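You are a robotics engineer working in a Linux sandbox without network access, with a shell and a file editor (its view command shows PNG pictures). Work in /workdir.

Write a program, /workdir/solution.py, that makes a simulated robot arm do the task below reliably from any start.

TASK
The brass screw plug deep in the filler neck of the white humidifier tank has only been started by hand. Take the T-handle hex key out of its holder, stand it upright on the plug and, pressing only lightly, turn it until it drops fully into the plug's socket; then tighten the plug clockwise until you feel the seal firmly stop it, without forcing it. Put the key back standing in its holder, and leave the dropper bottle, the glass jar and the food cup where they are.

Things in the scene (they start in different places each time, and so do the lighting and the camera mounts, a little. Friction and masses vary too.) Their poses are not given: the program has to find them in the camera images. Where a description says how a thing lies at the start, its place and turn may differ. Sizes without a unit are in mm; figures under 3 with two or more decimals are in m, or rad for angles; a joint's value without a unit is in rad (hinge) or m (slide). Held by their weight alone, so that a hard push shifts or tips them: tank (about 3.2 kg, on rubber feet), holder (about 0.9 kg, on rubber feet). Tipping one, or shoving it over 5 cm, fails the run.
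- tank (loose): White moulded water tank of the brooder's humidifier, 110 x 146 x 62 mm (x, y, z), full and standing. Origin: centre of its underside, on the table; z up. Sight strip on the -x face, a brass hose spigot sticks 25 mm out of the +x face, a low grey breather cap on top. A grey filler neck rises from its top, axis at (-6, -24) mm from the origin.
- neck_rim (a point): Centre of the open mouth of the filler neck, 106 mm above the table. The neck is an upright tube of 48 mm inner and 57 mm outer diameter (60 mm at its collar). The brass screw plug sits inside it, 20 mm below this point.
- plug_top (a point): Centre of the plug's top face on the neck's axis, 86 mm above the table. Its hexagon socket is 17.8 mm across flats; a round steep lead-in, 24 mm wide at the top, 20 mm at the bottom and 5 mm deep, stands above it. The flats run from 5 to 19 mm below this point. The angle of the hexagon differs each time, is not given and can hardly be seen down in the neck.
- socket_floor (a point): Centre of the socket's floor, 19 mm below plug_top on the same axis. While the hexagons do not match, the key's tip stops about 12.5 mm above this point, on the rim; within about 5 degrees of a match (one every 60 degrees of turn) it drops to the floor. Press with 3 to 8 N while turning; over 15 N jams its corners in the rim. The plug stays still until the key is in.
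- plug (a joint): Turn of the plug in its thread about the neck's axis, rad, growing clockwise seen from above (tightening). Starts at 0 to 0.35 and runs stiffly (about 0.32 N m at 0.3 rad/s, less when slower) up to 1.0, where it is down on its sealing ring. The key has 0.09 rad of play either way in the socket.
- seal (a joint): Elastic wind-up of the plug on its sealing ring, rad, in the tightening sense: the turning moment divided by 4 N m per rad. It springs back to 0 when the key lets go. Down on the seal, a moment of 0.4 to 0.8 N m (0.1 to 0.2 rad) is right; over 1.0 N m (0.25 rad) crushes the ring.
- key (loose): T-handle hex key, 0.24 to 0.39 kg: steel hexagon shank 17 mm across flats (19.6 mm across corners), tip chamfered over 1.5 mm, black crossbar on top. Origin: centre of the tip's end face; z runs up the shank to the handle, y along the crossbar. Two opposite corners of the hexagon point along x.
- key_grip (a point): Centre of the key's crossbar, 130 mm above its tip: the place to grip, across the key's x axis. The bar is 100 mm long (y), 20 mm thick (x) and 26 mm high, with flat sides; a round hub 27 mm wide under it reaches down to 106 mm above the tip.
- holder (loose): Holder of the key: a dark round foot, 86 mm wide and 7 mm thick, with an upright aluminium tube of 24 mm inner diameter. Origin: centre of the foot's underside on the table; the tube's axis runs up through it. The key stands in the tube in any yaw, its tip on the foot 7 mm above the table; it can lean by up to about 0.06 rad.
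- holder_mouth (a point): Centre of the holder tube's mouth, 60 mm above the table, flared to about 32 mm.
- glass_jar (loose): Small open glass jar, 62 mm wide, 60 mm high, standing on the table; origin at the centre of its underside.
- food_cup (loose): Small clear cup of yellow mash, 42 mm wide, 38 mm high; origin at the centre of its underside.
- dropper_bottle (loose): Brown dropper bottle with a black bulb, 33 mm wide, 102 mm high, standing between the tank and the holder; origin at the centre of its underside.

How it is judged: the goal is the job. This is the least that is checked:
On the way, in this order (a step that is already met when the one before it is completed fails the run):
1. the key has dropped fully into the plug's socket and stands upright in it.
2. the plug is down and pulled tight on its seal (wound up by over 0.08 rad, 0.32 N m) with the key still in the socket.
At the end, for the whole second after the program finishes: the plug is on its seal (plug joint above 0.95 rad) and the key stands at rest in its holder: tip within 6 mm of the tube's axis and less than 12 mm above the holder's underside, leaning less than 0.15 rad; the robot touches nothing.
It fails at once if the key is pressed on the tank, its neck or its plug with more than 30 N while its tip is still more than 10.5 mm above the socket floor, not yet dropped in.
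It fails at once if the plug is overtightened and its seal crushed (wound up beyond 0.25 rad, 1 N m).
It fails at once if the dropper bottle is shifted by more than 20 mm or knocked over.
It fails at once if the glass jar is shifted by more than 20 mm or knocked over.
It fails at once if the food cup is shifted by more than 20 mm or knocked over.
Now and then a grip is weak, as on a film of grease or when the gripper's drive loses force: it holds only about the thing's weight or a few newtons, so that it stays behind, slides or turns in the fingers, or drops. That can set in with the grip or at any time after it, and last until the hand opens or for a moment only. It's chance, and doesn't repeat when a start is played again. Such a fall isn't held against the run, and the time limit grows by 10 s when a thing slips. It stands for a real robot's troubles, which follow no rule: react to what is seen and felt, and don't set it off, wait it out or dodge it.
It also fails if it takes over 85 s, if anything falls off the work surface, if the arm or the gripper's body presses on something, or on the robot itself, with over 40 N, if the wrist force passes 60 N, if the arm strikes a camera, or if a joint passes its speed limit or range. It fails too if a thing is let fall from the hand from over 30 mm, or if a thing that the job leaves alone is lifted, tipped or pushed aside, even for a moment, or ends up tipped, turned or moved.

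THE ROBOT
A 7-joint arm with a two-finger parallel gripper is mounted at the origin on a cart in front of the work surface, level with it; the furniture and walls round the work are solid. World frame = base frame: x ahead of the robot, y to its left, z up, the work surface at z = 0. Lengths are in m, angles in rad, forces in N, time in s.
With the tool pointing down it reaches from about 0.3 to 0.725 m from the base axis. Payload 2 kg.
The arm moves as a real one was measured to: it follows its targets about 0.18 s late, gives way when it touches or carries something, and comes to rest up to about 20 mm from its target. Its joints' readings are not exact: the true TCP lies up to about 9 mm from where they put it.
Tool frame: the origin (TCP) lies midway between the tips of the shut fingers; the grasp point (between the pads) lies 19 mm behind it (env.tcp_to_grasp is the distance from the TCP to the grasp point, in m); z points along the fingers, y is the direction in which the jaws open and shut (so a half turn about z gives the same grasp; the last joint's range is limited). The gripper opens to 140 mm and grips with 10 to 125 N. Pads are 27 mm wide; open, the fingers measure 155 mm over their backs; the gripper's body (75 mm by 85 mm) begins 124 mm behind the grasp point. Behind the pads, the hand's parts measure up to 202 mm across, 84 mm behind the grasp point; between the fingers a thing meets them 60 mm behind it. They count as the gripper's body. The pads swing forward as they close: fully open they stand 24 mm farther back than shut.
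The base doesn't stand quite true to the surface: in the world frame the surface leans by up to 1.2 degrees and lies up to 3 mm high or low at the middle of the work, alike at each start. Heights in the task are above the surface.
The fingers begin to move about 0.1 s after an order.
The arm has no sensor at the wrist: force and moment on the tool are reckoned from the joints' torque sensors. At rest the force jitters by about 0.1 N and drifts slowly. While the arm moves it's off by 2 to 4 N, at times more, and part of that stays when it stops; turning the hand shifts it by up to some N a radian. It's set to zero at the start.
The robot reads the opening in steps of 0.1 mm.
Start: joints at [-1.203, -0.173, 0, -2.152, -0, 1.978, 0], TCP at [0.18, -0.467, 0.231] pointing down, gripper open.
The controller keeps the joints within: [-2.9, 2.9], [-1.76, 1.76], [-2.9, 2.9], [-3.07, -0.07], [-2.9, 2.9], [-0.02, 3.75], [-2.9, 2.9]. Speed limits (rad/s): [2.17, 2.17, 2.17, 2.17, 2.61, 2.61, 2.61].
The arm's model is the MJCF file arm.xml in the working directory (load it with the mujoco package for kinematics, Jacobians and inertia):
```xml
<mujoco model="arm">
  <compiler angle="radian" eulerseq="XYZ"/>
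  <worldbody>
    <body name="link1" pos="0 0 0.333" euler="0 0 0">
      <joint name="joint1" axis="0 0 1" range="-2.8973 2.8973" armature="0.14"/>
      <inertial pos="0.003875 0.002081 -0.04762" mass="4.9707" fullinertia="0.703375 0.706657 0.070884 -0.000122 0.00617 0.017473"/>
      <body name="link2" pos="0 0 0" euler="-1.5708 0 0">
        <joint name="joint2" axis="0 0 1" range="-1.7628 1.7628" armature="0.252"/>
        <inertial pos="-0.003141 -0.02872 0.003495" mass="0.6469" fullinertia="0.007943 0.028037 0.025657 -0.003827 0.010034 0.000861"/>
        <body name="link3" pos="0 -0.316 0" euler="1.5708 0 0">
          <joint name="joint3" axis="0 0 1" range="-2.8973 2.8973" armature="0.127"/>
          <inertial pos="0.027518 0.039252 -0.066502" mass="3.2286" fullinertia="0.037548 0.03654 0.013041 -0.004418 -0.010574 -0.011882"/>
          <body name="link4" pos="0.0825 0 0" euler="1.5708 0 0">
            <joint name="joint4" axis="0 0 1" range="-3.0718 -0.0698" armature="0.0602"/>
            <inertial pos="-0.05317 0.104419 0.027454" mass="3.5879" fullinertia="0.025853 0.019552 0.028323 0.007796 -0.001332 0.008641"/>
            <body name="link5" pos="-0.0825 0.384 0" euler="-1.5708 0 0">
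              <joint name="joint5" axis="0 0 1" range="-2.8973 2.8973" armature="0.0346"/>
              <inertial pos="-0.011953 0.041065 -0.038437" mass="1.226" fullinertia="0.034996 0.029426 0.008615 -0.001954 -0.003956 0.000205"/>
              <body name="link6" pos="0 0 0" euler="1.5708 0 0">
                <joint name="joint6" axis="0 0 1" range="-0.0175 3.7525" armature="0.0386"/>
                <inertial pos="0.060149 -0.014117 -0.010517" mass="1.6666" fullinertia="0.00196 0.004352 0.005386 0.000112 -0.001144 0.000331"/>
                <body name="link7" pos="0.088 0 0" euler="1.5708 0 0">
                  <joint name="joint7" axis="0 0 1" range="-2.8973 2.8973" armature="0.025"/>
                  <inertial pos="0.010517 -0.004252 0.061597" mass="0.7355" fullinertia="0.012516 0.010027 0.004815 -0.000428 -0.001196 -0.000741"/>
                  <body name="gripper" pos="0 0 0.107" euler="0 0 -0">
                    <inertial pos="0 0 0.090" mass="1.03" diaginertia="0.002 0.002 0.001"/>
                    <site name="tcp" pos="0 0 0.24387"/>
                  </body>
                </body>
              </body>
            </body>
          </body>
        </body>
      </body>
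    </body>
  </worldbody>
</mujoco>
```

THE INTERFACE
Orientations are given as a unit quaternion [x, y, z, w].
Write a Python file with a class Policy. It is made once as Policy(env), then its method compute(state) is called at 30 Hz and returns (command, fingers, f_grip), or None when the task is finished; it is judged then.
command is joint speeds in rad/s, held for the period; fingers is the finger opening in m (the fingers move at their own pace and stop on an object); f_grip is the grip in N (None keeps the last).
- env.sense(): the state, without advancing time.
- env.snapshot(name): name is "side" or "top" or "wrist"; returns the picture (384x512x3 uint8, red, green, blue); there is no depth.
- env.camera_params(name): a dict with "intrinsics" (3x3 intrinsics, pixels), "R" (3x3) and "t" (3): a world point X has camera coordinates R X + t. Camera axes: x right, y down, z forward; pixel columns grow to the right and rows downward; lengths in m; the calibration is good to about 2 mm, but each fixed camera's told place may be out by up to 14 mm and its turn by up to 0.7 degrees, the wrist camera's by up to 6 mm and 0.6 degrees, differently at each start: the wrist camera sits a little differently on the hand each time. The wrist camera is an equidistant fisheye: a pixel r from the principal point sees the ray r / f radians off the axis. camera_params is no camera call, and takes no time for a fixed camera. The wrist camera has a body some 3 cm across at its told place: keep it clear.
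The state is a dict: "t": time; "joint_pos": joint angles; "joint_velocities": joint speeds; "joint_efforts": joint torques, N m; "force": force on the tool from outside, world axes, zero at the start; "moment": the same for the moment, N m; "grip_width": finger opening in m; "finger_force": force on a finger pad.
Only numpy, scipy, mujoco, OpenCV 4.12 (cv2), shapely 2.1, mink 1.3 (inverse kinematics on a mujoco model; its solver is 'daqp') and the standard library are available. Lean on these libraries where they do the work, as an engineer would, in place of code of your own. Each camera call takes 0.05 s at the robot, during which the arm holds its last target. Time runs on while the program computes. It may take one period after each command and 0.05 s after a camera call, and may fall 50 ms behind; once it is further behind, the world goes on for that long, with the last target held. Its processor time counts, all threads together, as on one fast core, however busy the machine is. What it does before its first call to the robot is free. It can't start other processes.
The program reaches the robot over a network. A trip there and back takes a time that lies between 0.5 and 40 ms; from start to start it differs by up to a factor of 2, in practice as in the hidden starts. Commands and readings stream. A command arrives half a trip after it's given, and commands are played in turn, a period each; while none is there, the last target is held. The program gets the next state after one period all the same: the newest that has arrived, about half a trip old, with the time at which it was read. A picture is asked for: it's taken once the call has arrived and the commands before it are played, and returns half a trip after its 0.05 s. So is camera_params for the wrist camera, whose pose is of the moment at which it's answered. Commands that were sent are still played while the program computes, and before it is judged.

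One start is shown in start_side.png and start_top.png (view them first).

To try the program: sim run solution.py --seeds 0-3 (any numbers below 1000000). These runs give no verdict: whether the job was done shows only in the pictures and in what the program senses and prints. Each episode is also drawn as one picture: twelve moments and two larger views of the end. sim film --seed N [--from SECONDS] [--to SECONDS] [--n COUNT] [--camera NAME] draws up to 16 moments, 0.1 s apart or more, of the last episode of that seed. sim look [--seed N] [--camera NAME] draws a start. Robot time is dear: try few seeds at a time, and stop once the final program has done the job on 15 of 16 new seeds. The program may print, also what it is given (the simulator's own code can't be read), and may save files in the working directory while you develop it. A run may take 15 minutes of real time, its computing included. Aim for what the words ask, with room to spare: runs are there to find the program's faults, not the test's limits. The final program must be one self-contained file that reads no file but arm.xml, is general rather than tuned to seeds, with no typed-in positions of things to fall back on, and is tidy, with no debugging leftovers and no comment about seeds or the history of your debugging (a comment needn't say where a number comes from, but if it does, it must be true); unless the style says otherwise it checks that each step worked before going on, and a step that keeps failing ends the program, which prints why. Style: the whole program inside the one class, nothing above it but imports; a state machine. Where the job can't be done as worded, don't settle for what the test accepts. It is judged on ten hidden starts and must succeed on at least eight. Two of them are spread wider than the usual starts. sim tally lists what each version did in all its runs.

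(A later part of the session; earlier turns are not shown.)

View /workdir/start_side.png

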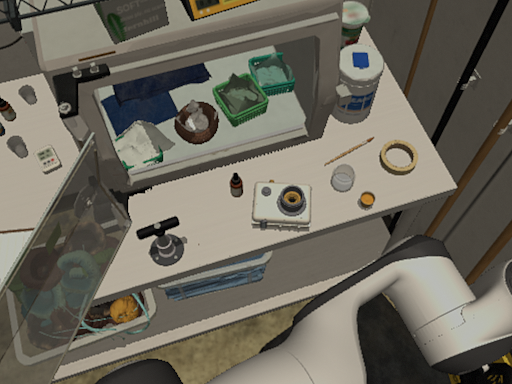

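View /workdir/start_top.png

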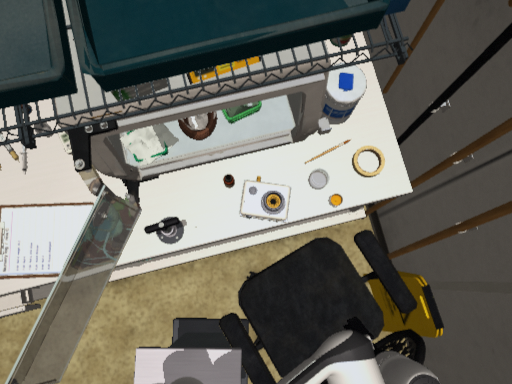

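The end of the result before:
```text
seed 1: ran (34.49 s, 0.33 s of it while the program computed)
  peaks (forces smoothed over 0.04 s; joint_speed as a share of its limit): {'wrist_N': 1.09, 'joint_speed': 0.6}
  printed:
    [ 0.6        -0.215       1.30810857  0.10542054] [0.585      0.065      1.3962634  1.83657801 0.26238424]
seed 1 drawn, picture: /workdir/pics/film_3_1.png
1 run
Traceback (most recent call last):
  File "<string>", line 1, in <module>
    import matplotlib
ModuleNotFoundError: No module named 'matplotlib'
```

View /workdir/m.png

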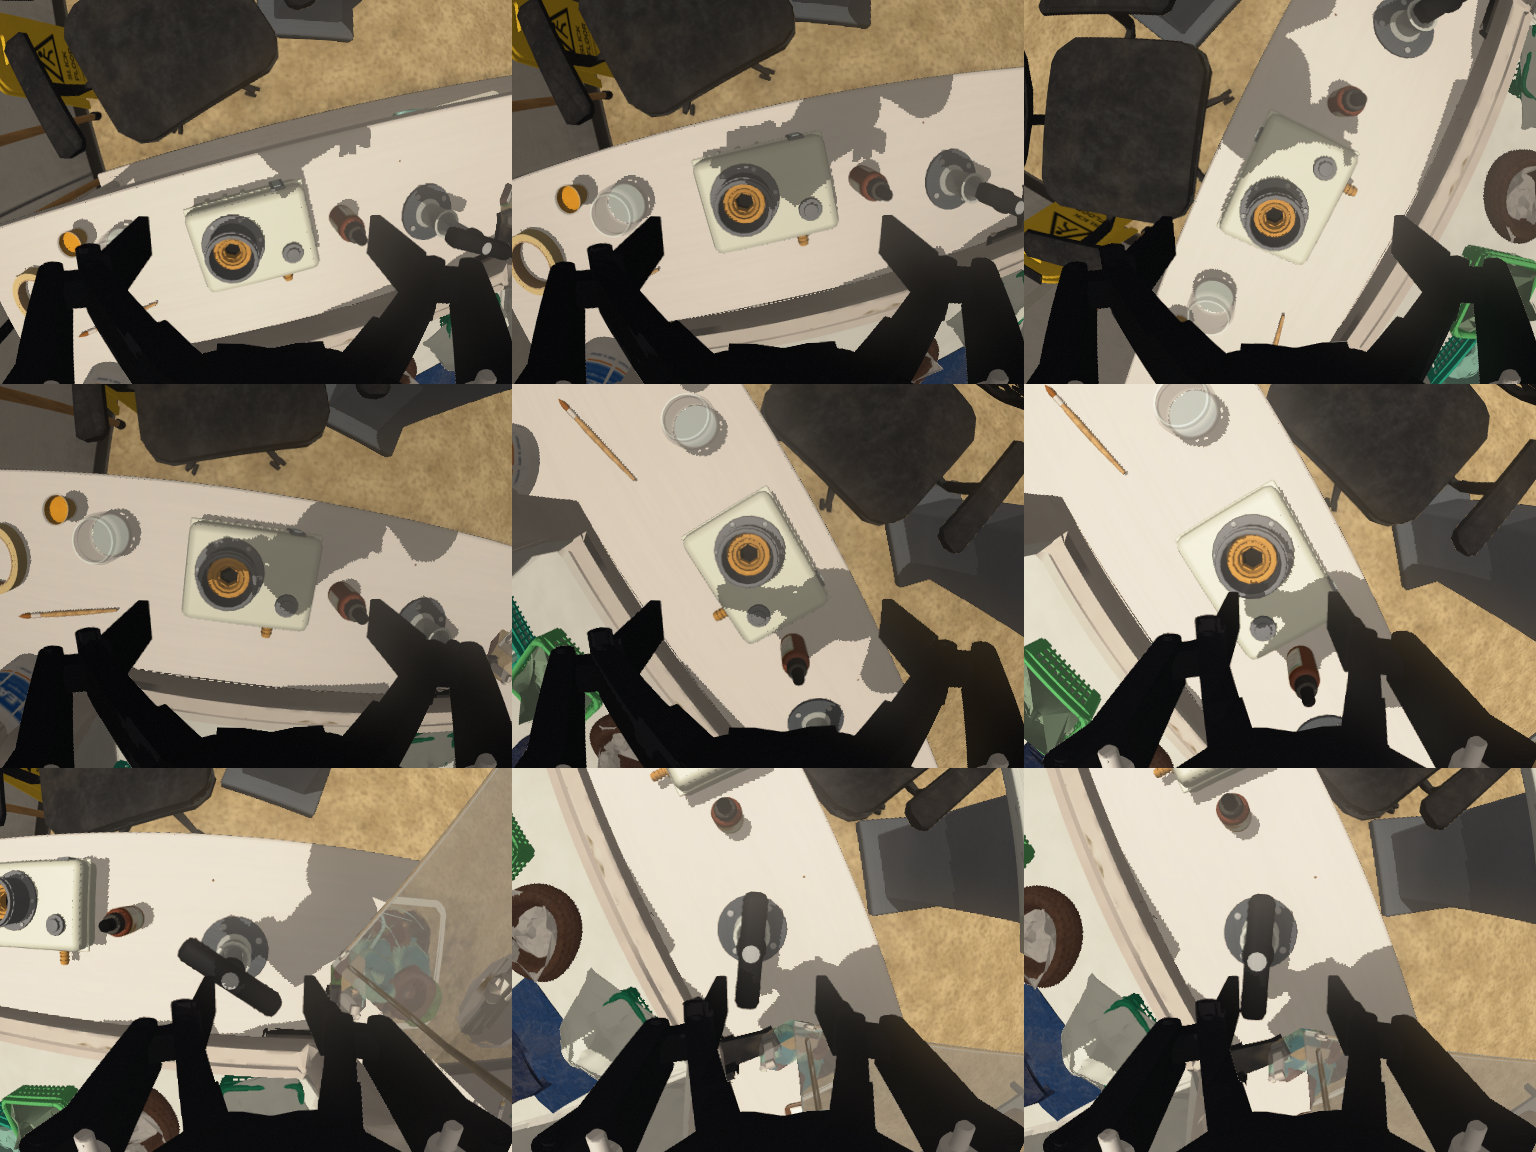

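```bash
cd /workdir; cat > plot.py <<'E'
import numpy as np,cv2
COL=[(200,0,0),(0,140,0),(0,0,220),(0,150,200),(180,0,180),(150,150,0),(0,0,0)]
def plot(t,panels,fn,marks=(),W=1600,H=200):
    out=[]
    for name,Y in panels:
        Y=np.array(Y,float).reshape(len(t),-1);im=np.full((H,W,3),255,np.uint8);lo,hi=np.nanmin(Y),np.nanmax(Y);hi+=1e-9
        X=lambda a:60+(np.array(a)-t[0])/(t[-1]-t[0])*(W-70); F=lambda y:H-15-(y-lo)/(hi-lo)*(H-30)
        st=10**np.floor(np.log10((hi-lo)/2)); st*=2 if (hi-lo)/st>10 else 1
        for y in np.arange(np.ceil(lo/st),hi/st)*st: cv2.line(im,(60,int(F(y))),(W,int(F(y))),(225,)*3);cv2.putText(im,f'{y:.3g}',(2,int(F(y))+4),0,.4,(0,0,0))
        for x in np.arange(np.ceil(t[0]),t[-1],1 if t[-1]-t[0]<40 else 2): cv2.line(im,(int(X(x)),0),(int(X(x)),H),(235,)*3);cv2.putText(im,f'{x:.0f}',(int(X(x)),H-2),0,.35,(0,0,0))
        for k,(x,s) in enumerate(marks): cv2.line(im,(int(X(x)),0),(int(X(x)),H),(150,150,255));cv2.putText(im,s,(int(X(x)),24+10*(k%2)),0,.35,(0,0,200))
        for k in range(Y.shape[1]): cv2.polylines(im,[np.c_[X(t),F(np.nan_to_num(Y[:,k]))].astype(np.int32)],False,COL[k%7],1,cv2.LINE_AA)
        cv2.putText(im,name,(70,12),0,.45,(0,0,0));out.append(im)
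    cv2.imwrite(fn,np.vstack(out))
E
cat > a1.py <<'E'
import pickle,cv2,numpy as np,mujoco
from plot import plot
l,p,s=pickle.load(open('d/p1.pkl','rb'))
m=mujoco.MjModel.from_xml_path('arm.xml');d=mujoco.MjData(m)
def fk(q): d.qpos[:]=q;mujoco.mj_kinematics(m,d);return d.site_xpos[0].copy()
G=lambda k:np.array([x[k] for x in l]);t=G('t')
P=np.array([fk(q) for q in G('joint_pos')]);Pt=np.array([fk(q) for q in G('qt')])
e=G('qt')-G('joint_pos')
plot(t,[('err mm (b,g,r=x,y,z)',np.clip((Pt-P)*1e3,-30,30)),('q err 1-4',np.clip(e[:,:4],-.04,.04)),('q err 5-7',np.clip(e[:,4:],-.08,.08)),('v',np.clip(G('joint_velocities'),-.1,.1)),('F',G('force')),('M',G('moment')),('w',G('grip_width'))],'pl.png')
c=[(232,245),(233,200),(251,215),(228,192),(237,168),(228,174),(232,195),(240,185)]
I=[cv2.resize(x[0][v-50:v+50,u-50:u+50,::-1],None,fx=4,fy=4,interpolation=cv2.INTER_CUBIC) for x,(u,v) in zip(p,c)]
cv2.imwrite('m.png',np.vstack([np.hstack(I[:4]),np.hstack(I[4:])]))
print(np.round(np.diff(t)[:20],4))
E
python a1.py
```

View /workdir/m.png

View /workdir/pl.png

View /workdir/pics/film_3_1.png

```text
[0.4083 0.0334 0.0333 0.0333 0.0334 0.0333 0.0333 0.0334 0.0333 0.0333
 0.0334 0.0333 0.0333 0.0334 0.0333 0.0333 0.0334 0.0333 0.0333 0.0334]
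```

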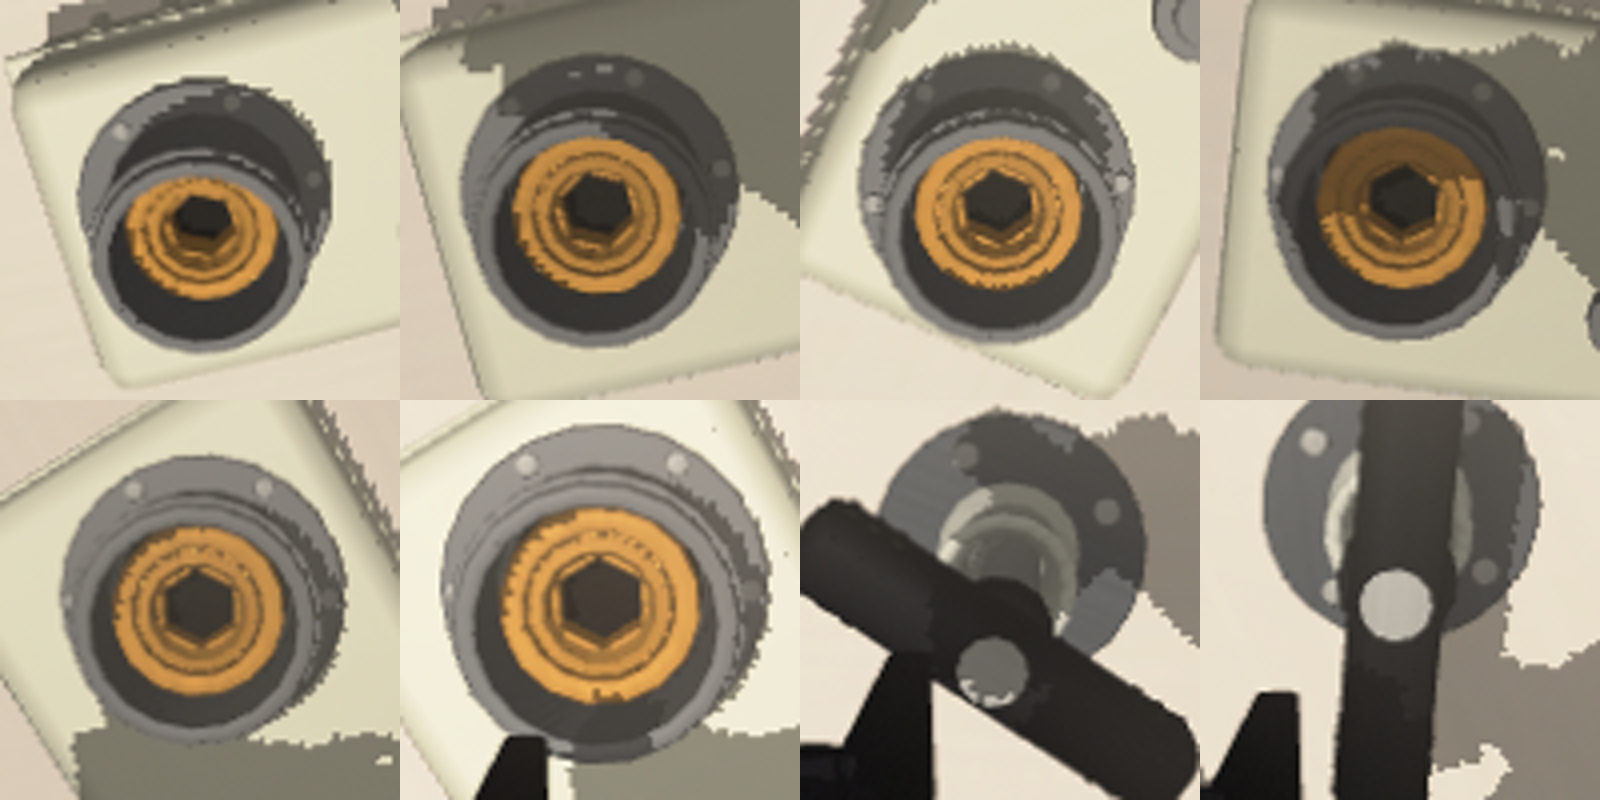

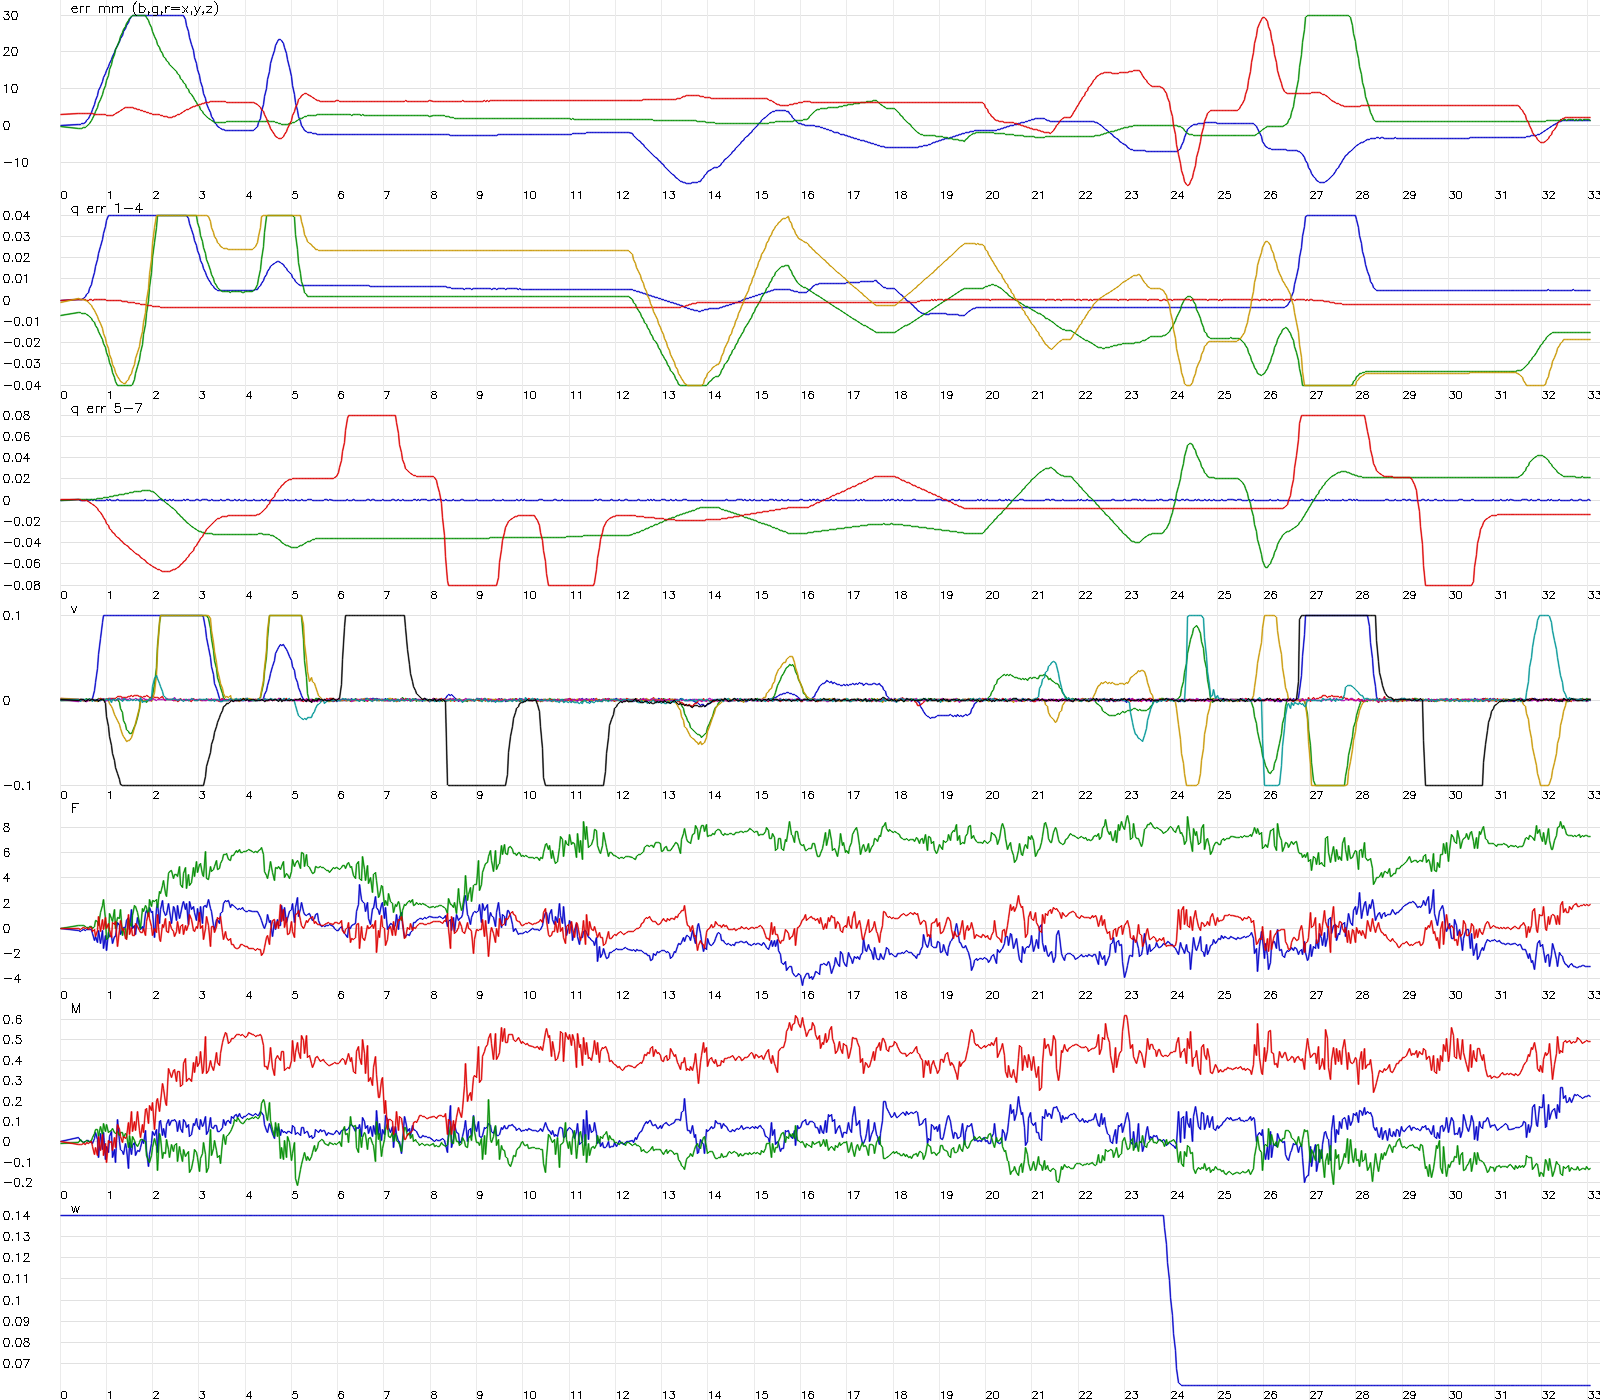

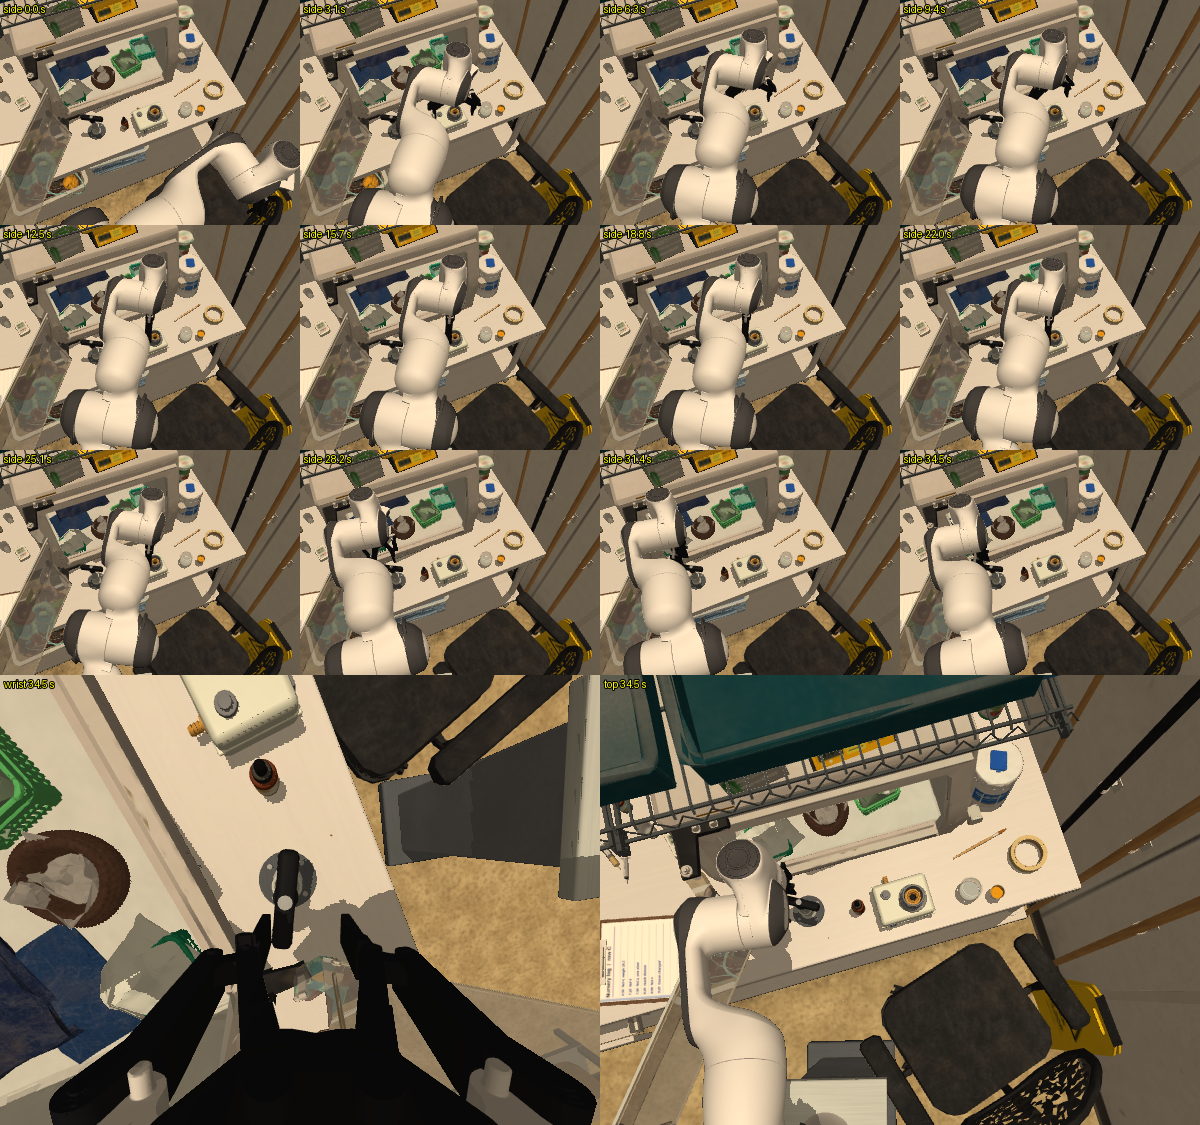

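```bash
cd /workdir; cat > a2.py <<'E'
import pickle,cv2,numpy as np,mujoco
from plot import plot
np.set_printoptions(precision=3,suppress=True,linewidth=150)
l,p,s=pickle.load(open('d/p1.pkl','rb'))
m=mujoco.MjModel.from_xml_path('arm.xml');d=mujoco.MjData(m)
G=lambda k:np.array([x[k] for x in l]);t=G('t');Q=G('joint_pos');V=G('joint_velocities');E=G('joint_efforts')
A=np.gradient(V,t,axis=0)
R=[];JT=[]
for q,v,a,F,M in zip(Q,V,A,G('force'),G('moment')):
    d.qpos[:]=q;d.qvel[:]=v;d.qacc[:]=0;mujoco.mj_inverse(m,d);R.append(d.qfrc_bias.copy())
    J=np.zeros((6,7));mujoco.mj_jacSite(m,d,J[:3],J[3:],0);JT.append(J.T@np.r_[F,M])
R=E-np.array(R);JT=np.array(JT)
e=G('qt')-Q
plot(t,[(f'j{k+1} eff-grav (b), -J^T F (g), qerr*K (r)',np.c_[R[:,k],-JT[:,k],np.clip(e[:,k]*[200,40,50,40,30,25,10][k],-1.5,1.5)]) for k in range(7)],'pl.png')
print(R[:5],R[200:205])
E
python a2.py
```

View /workdir/pl.png

```text
[[ 0.381 -1.283  0.458  0.544  0.039  0.116 -0.044]
 [ 0.436 -1.341  0.475  0.6   -0.013  0.179 -0.056]
 [ 0.442 -1.301  0.474  0.64   0.049  0.147 -0.084]
 [ 0.433 -1.29   0.478  0.717  0.01   0.19  -0.086]
 [ 0.449 -1.273  0.503  0.656  0.032  0.18  -0.057]] [[-0.113 -1.288 -0.558  1.751 -0.026 -0.845  0.478]
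 [-0.008 -1.644 -0.501  1.982 -0.049 -0.728  0.487]
 [ 0.424 -0.857 -0.037  1.465  0.054 -0.873  0.43 ]
 [-0.09  -1.644 -0.536  2.054 -0.047 -0.712  0.439]
 [-0.273 -1.332 -0.718  1.621  0.009 -0.905  0.511]]
```

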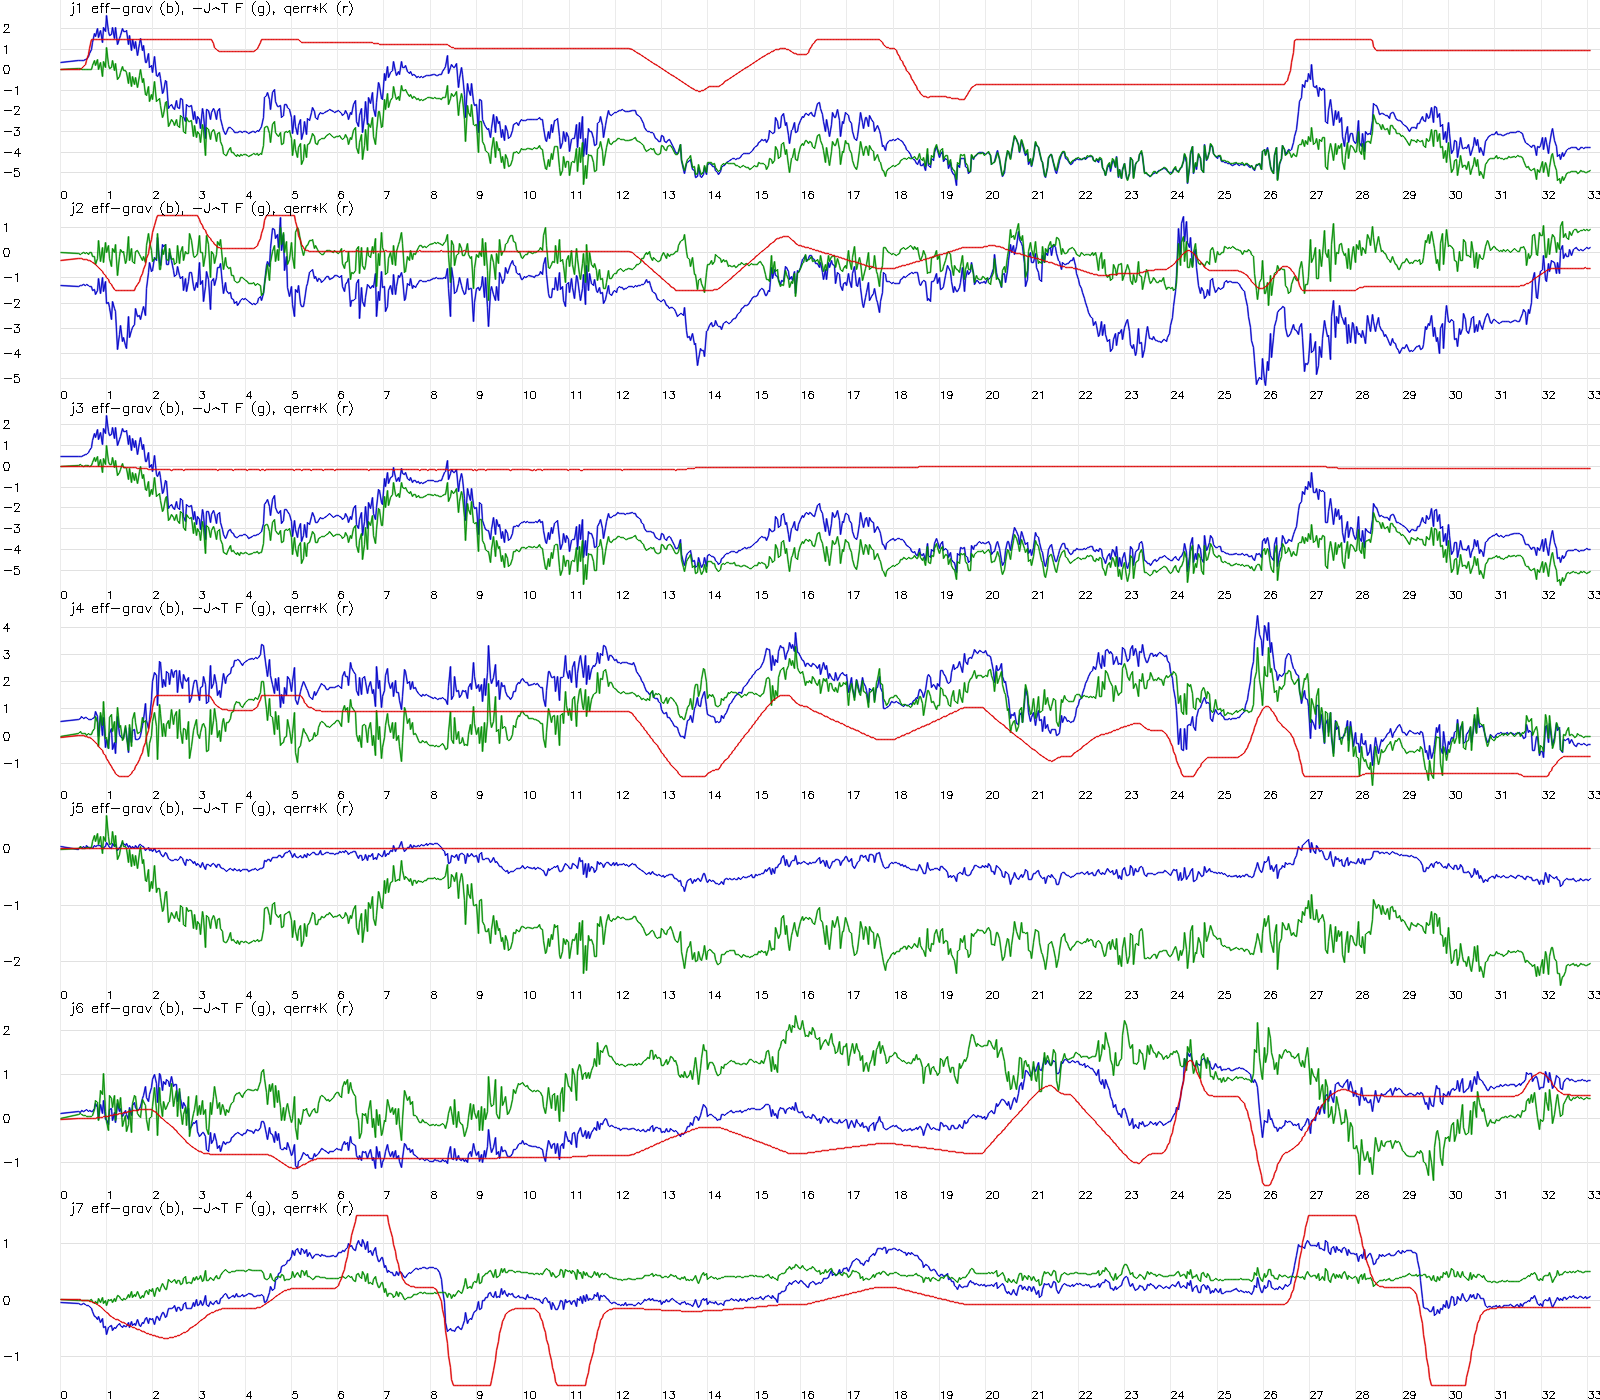

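```bash
cd /workdir; cat > a3.py <<'E'
import pickle,cv2,numpy as np,mujoco
from plot import plot
from scipy.optimize import least_squares
np.set_printoptions(precision=3,suppress=True,linewidth=150)
l,p,s=pickle.load(open('d/p1.pkl','rb'))
m=mujoco.MjModel.from_xml_path('arm.xml');d=mujoco.MjData(m)
G=lambda k:np.array([x[k] for x in l])[1:];t=G('t');Q=G('joint_pos');V=G('joint_velocities');E=G('joint_efforts');QT=G('qt');F=G('force');M=G('moment')
R=[];JJ=[];Z=[]
for q,v in zip(Q,V):
    d.qpos[:]=q;d.qvel[:]=v;d.qacc[:]=0;mujoco.mj_inverse(m,d);R.append(d.qfrc_bias.copy())
    J=np.zeros((6,7));mujoco.mj_jacSite(m,d,J[:3],J[3:],0);JJ.append(J);Z.append(d.site_xmat[0].reshape(3,3)[:,2].copy())
R=E-np.array(R);JJ=np.array(JJ);Z=np.array(Z)
def Jat(h):
    J=JJ.copy();J[:,:3]+=np.cross(JJ[:,3:],-h*Z[:,:,None],axis=1);return J
n=np.arange(len(t))
def model(x):
    hw,hc,lag=x[:3];Kq=x[3:10];Dq=x[10:17];Kx=np.repeat(x[17:19],3);Dx=np.repeat(x[19:21],3);b=x[21:28]
    qt=np.stack([np.interp(n-lag,n,QT[:,k]) for k in range(7)],1);e=qt-Q
    J=Jat(hc)
    tau=Kq*e-Dq*V+np.einsum('nij,ni->nj',J,Kx*np.einsum('nij,nj->ni',J,e)-Dx*np.einsum('nij,nj->ni',J,V))
    return R+np.einsum('nij,ni->nj',Jat(hw),np.c_[F,M])-b,tau
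x0=np.r_[.2,.24,1,40,30,50,25,35,25,10,4,6,5,5,3,2,1,400,15,37,2,np.zeros(7)]
r=least_squares(lambda x:np.r_[np.subtract(*model(x)).ravel(),(x-x0)*1e-3],x0,loss='soft_l1',f_scale=.1);x=r.x
print(x[:3],x[3:10],x[10:17],x[17:21],x[21:],sep='\n');a,b=model(x);print((a-b).std(0))
plot(t,[(f'j{k+1}',np.c_[a[:,k],b[:,k],np.clip(V[:,k]*10,-.5,.5)]) for k in range(7)],'pl.png')
W=np.c_[F,M];print(np.corrcoef(np.diff(W,axis=0).T));print(np.corrcoef(W.T))
for k in range(6):
    o=[i for i in range(6) if i!=k];A=np.c_[W[:,o],np.ones(len(W))];c=np.linalg.lstsq(A,W[:,k])[0];print(k,c,W[:,k].std(),(A@c-W[:,k]).std())
E
python a3.py
```

View /workdir/pl.png

```text
[0.223 0.239 2.188]
[39.125 32.312 36.244 22.38  21.927 28.174 11.903]
[4.156 6.912 1.426 4.221 1.828 2.47  1.002]
[371.176  12.943  29.346   1.615]
[ 0.614 -0.068  0.515  0.183  0.054  0.105 -0.063]
[0.109 0.107 0.091 0.082 0.042 0.041 0.024]
[[ 1.     0.001 -0.015 -0.037 -0.358 -0.212]
 [ 0.001  1.     0.025  0.453 -0.019  0.64 ]
 [-0.015  0.025  1.     0.271 -0.843  0.042]
 [-0.037  0.453  0.271  1.    -0.184  0.278]
 [-0.358 -0.019 -0.843 -0.184  1.     0.042]
 [-0.212  0.64   0.042  0.278  0.042  1.   ]]
[[ 1.    -0.532 -0.257 -0.092  0.109 -0.338]
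 [-0.532  1.     0.074  0.358 -0.335  0.829]
 [-0.257  0.074  1.     0.485 -0.693  0.014]
 [-0.092  0.358  0.485  1.    -0.422  0.333]
 [ 0.109 -0.335 -0.693 -0.422  1.    -0.134]
 [-0.338  0.829  0.014  0.333 -0.134  1.   ]]
0 [ -0.895  -1.369   6.584 -14.073   5.52    1.54 ] 1.5063047315667055 1.000048485396735
1 [ -0.478  -0.945   4.16  -12.782   9.372   1.203] 1.9665624798201204 0.7312990392049552
2 [-0.246 -0.318  4.141 -8.953  1.887  0.416] 0.8069097877068315 0.42421886109184603
3 [ 0.014  0.017  0.05   0.172  0.007 -0.026] 0.060904085451619495 0.04669080583452739
4 [-0.018 -0.031 -0.064  0.101  0.24   0.033] 0.06591916029464992 0.03586996789638987
5 [0.022 0.07  0.042 0.013 0.745 0.017] 0.12807892421179906 0.06316254750835842
```

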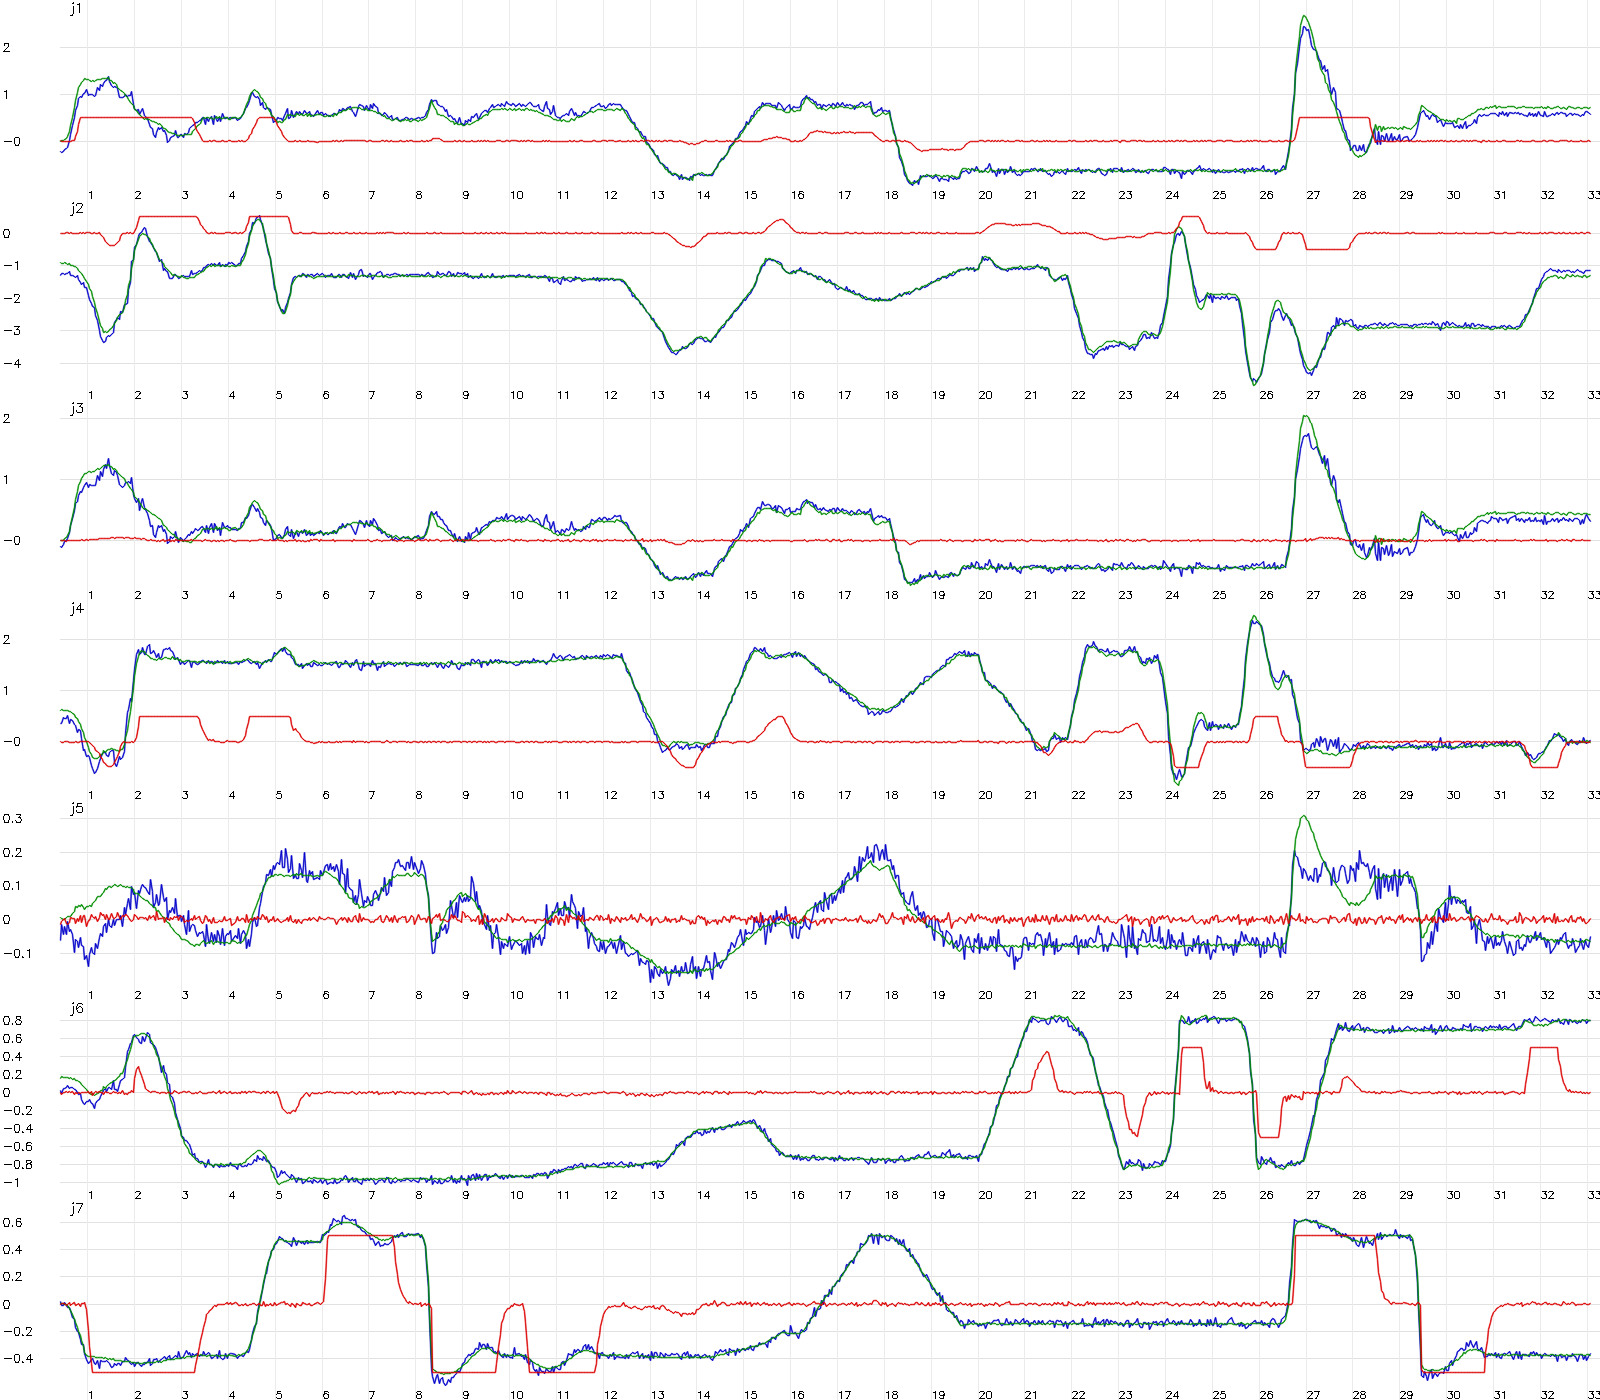

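```bash
cd /workdir; cat > v1.py <<'E'
import pickle,cv2,numpy as np,mujoco
from scipy.optimize import least_squares
from scipy.spatial.transform import Rotation as Rot
np.set_printoptions(precision=4,suppress=True,linewidth=150)
l,p,s=pickle.load(open('d/p1.pkl','rb'))
m=mujoco.MjModel.from_xml_path('arm.xml');d=mujoco.MjData(m)
def fk(q): d.qpos[:]=q;mujoco.mj_kinematics(m,d);return d.site_xpos[0].copy(),d.site_xmat[0].reshape(3,3).copy()
def proj(cam,P):
    c=P@cam['R'].T+cam['t'];r=np.linalg.norm(c[...,:2],axis=-1,keepdims=True);K=cam['intrinsics']
    return c[...,:2]/np.maximum(r,1e-9)*np.arctan2(r,c[...,2:])*K[0,0]+K[:2,2]
def samp(im,cam,P): return cv2.remap(im.astype(np.float32),proj(cam,P).astype(np.float32),None,cv2.INTER_CUBIC,borderMode=cv2.BORDER_REPLICATE)
def patch(im,cam,c,h,st):
    g=np.arange(-h,h,st);X,Y=np.meshgrid(g,g,indexing='ij');return samp(im,cam,np.stack([X,Y,0*X],-1)+c)
if __name__=='__main__':
  for im,cam,st in p:
    P,R=fk(st['joint_pos']);print(R.T@(-cam['R'].T@cam['t']-P),Rot.from_matrix(R.T@cam['R'].T).as_rotvec())
  I=[patch(im,cam,np.array([.59,-.222,.086]),.05,.00025) for im,cam,st in p[:6]]
  I+=[patch(im,cam,np.array([.575,.055,z]),.07,.00035) for z in (.15,.007) for im,cam,st in p[6:]]
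  I=[i[:400,:400,::-1] for i in I]
  cv2.imwrite('m.png',np.vstack([np.hstack(I[k:k+4]) for k in (0,4,8)]))
E
python v1.py
```

View /workdir/m.png

```text
[-0.0715  0.0089 -0.224 ] [-0.1667  0.1655 -1.5645]
[-0.0715  0.009  -0.224 ] [-0.1667  0.1655 -1.5645]
[-0.0715  0.009  -0.224 ] [-0.1667  0.1656 -1.5644]
[-0.0715  0.009  -0.2241] [-0.1667  0.1656 -1.5645]
[-0.0715  0.009  -0.2241] [-0.1667  0.1655 -1.5645]
[-0.0715  0.0089 -0.224 ] [-0.1667  0.1656 -1.5645]
[-0.0715  0.0089 -0.224 ] [-0.1667  0.1655 -1.5645]
[-0.0716  0.009  -0.2241] [-0.1667  0.1655 -1.5644]
[-0.0715  0.009  -0.2241] [-0.1668  0.1655 -1.5645]
[ WARN:0@1.310] global loadsave.cpp:1063 imwrite_ Unsupported depth image for selected encoder is fallbacked to CV_8U.
```

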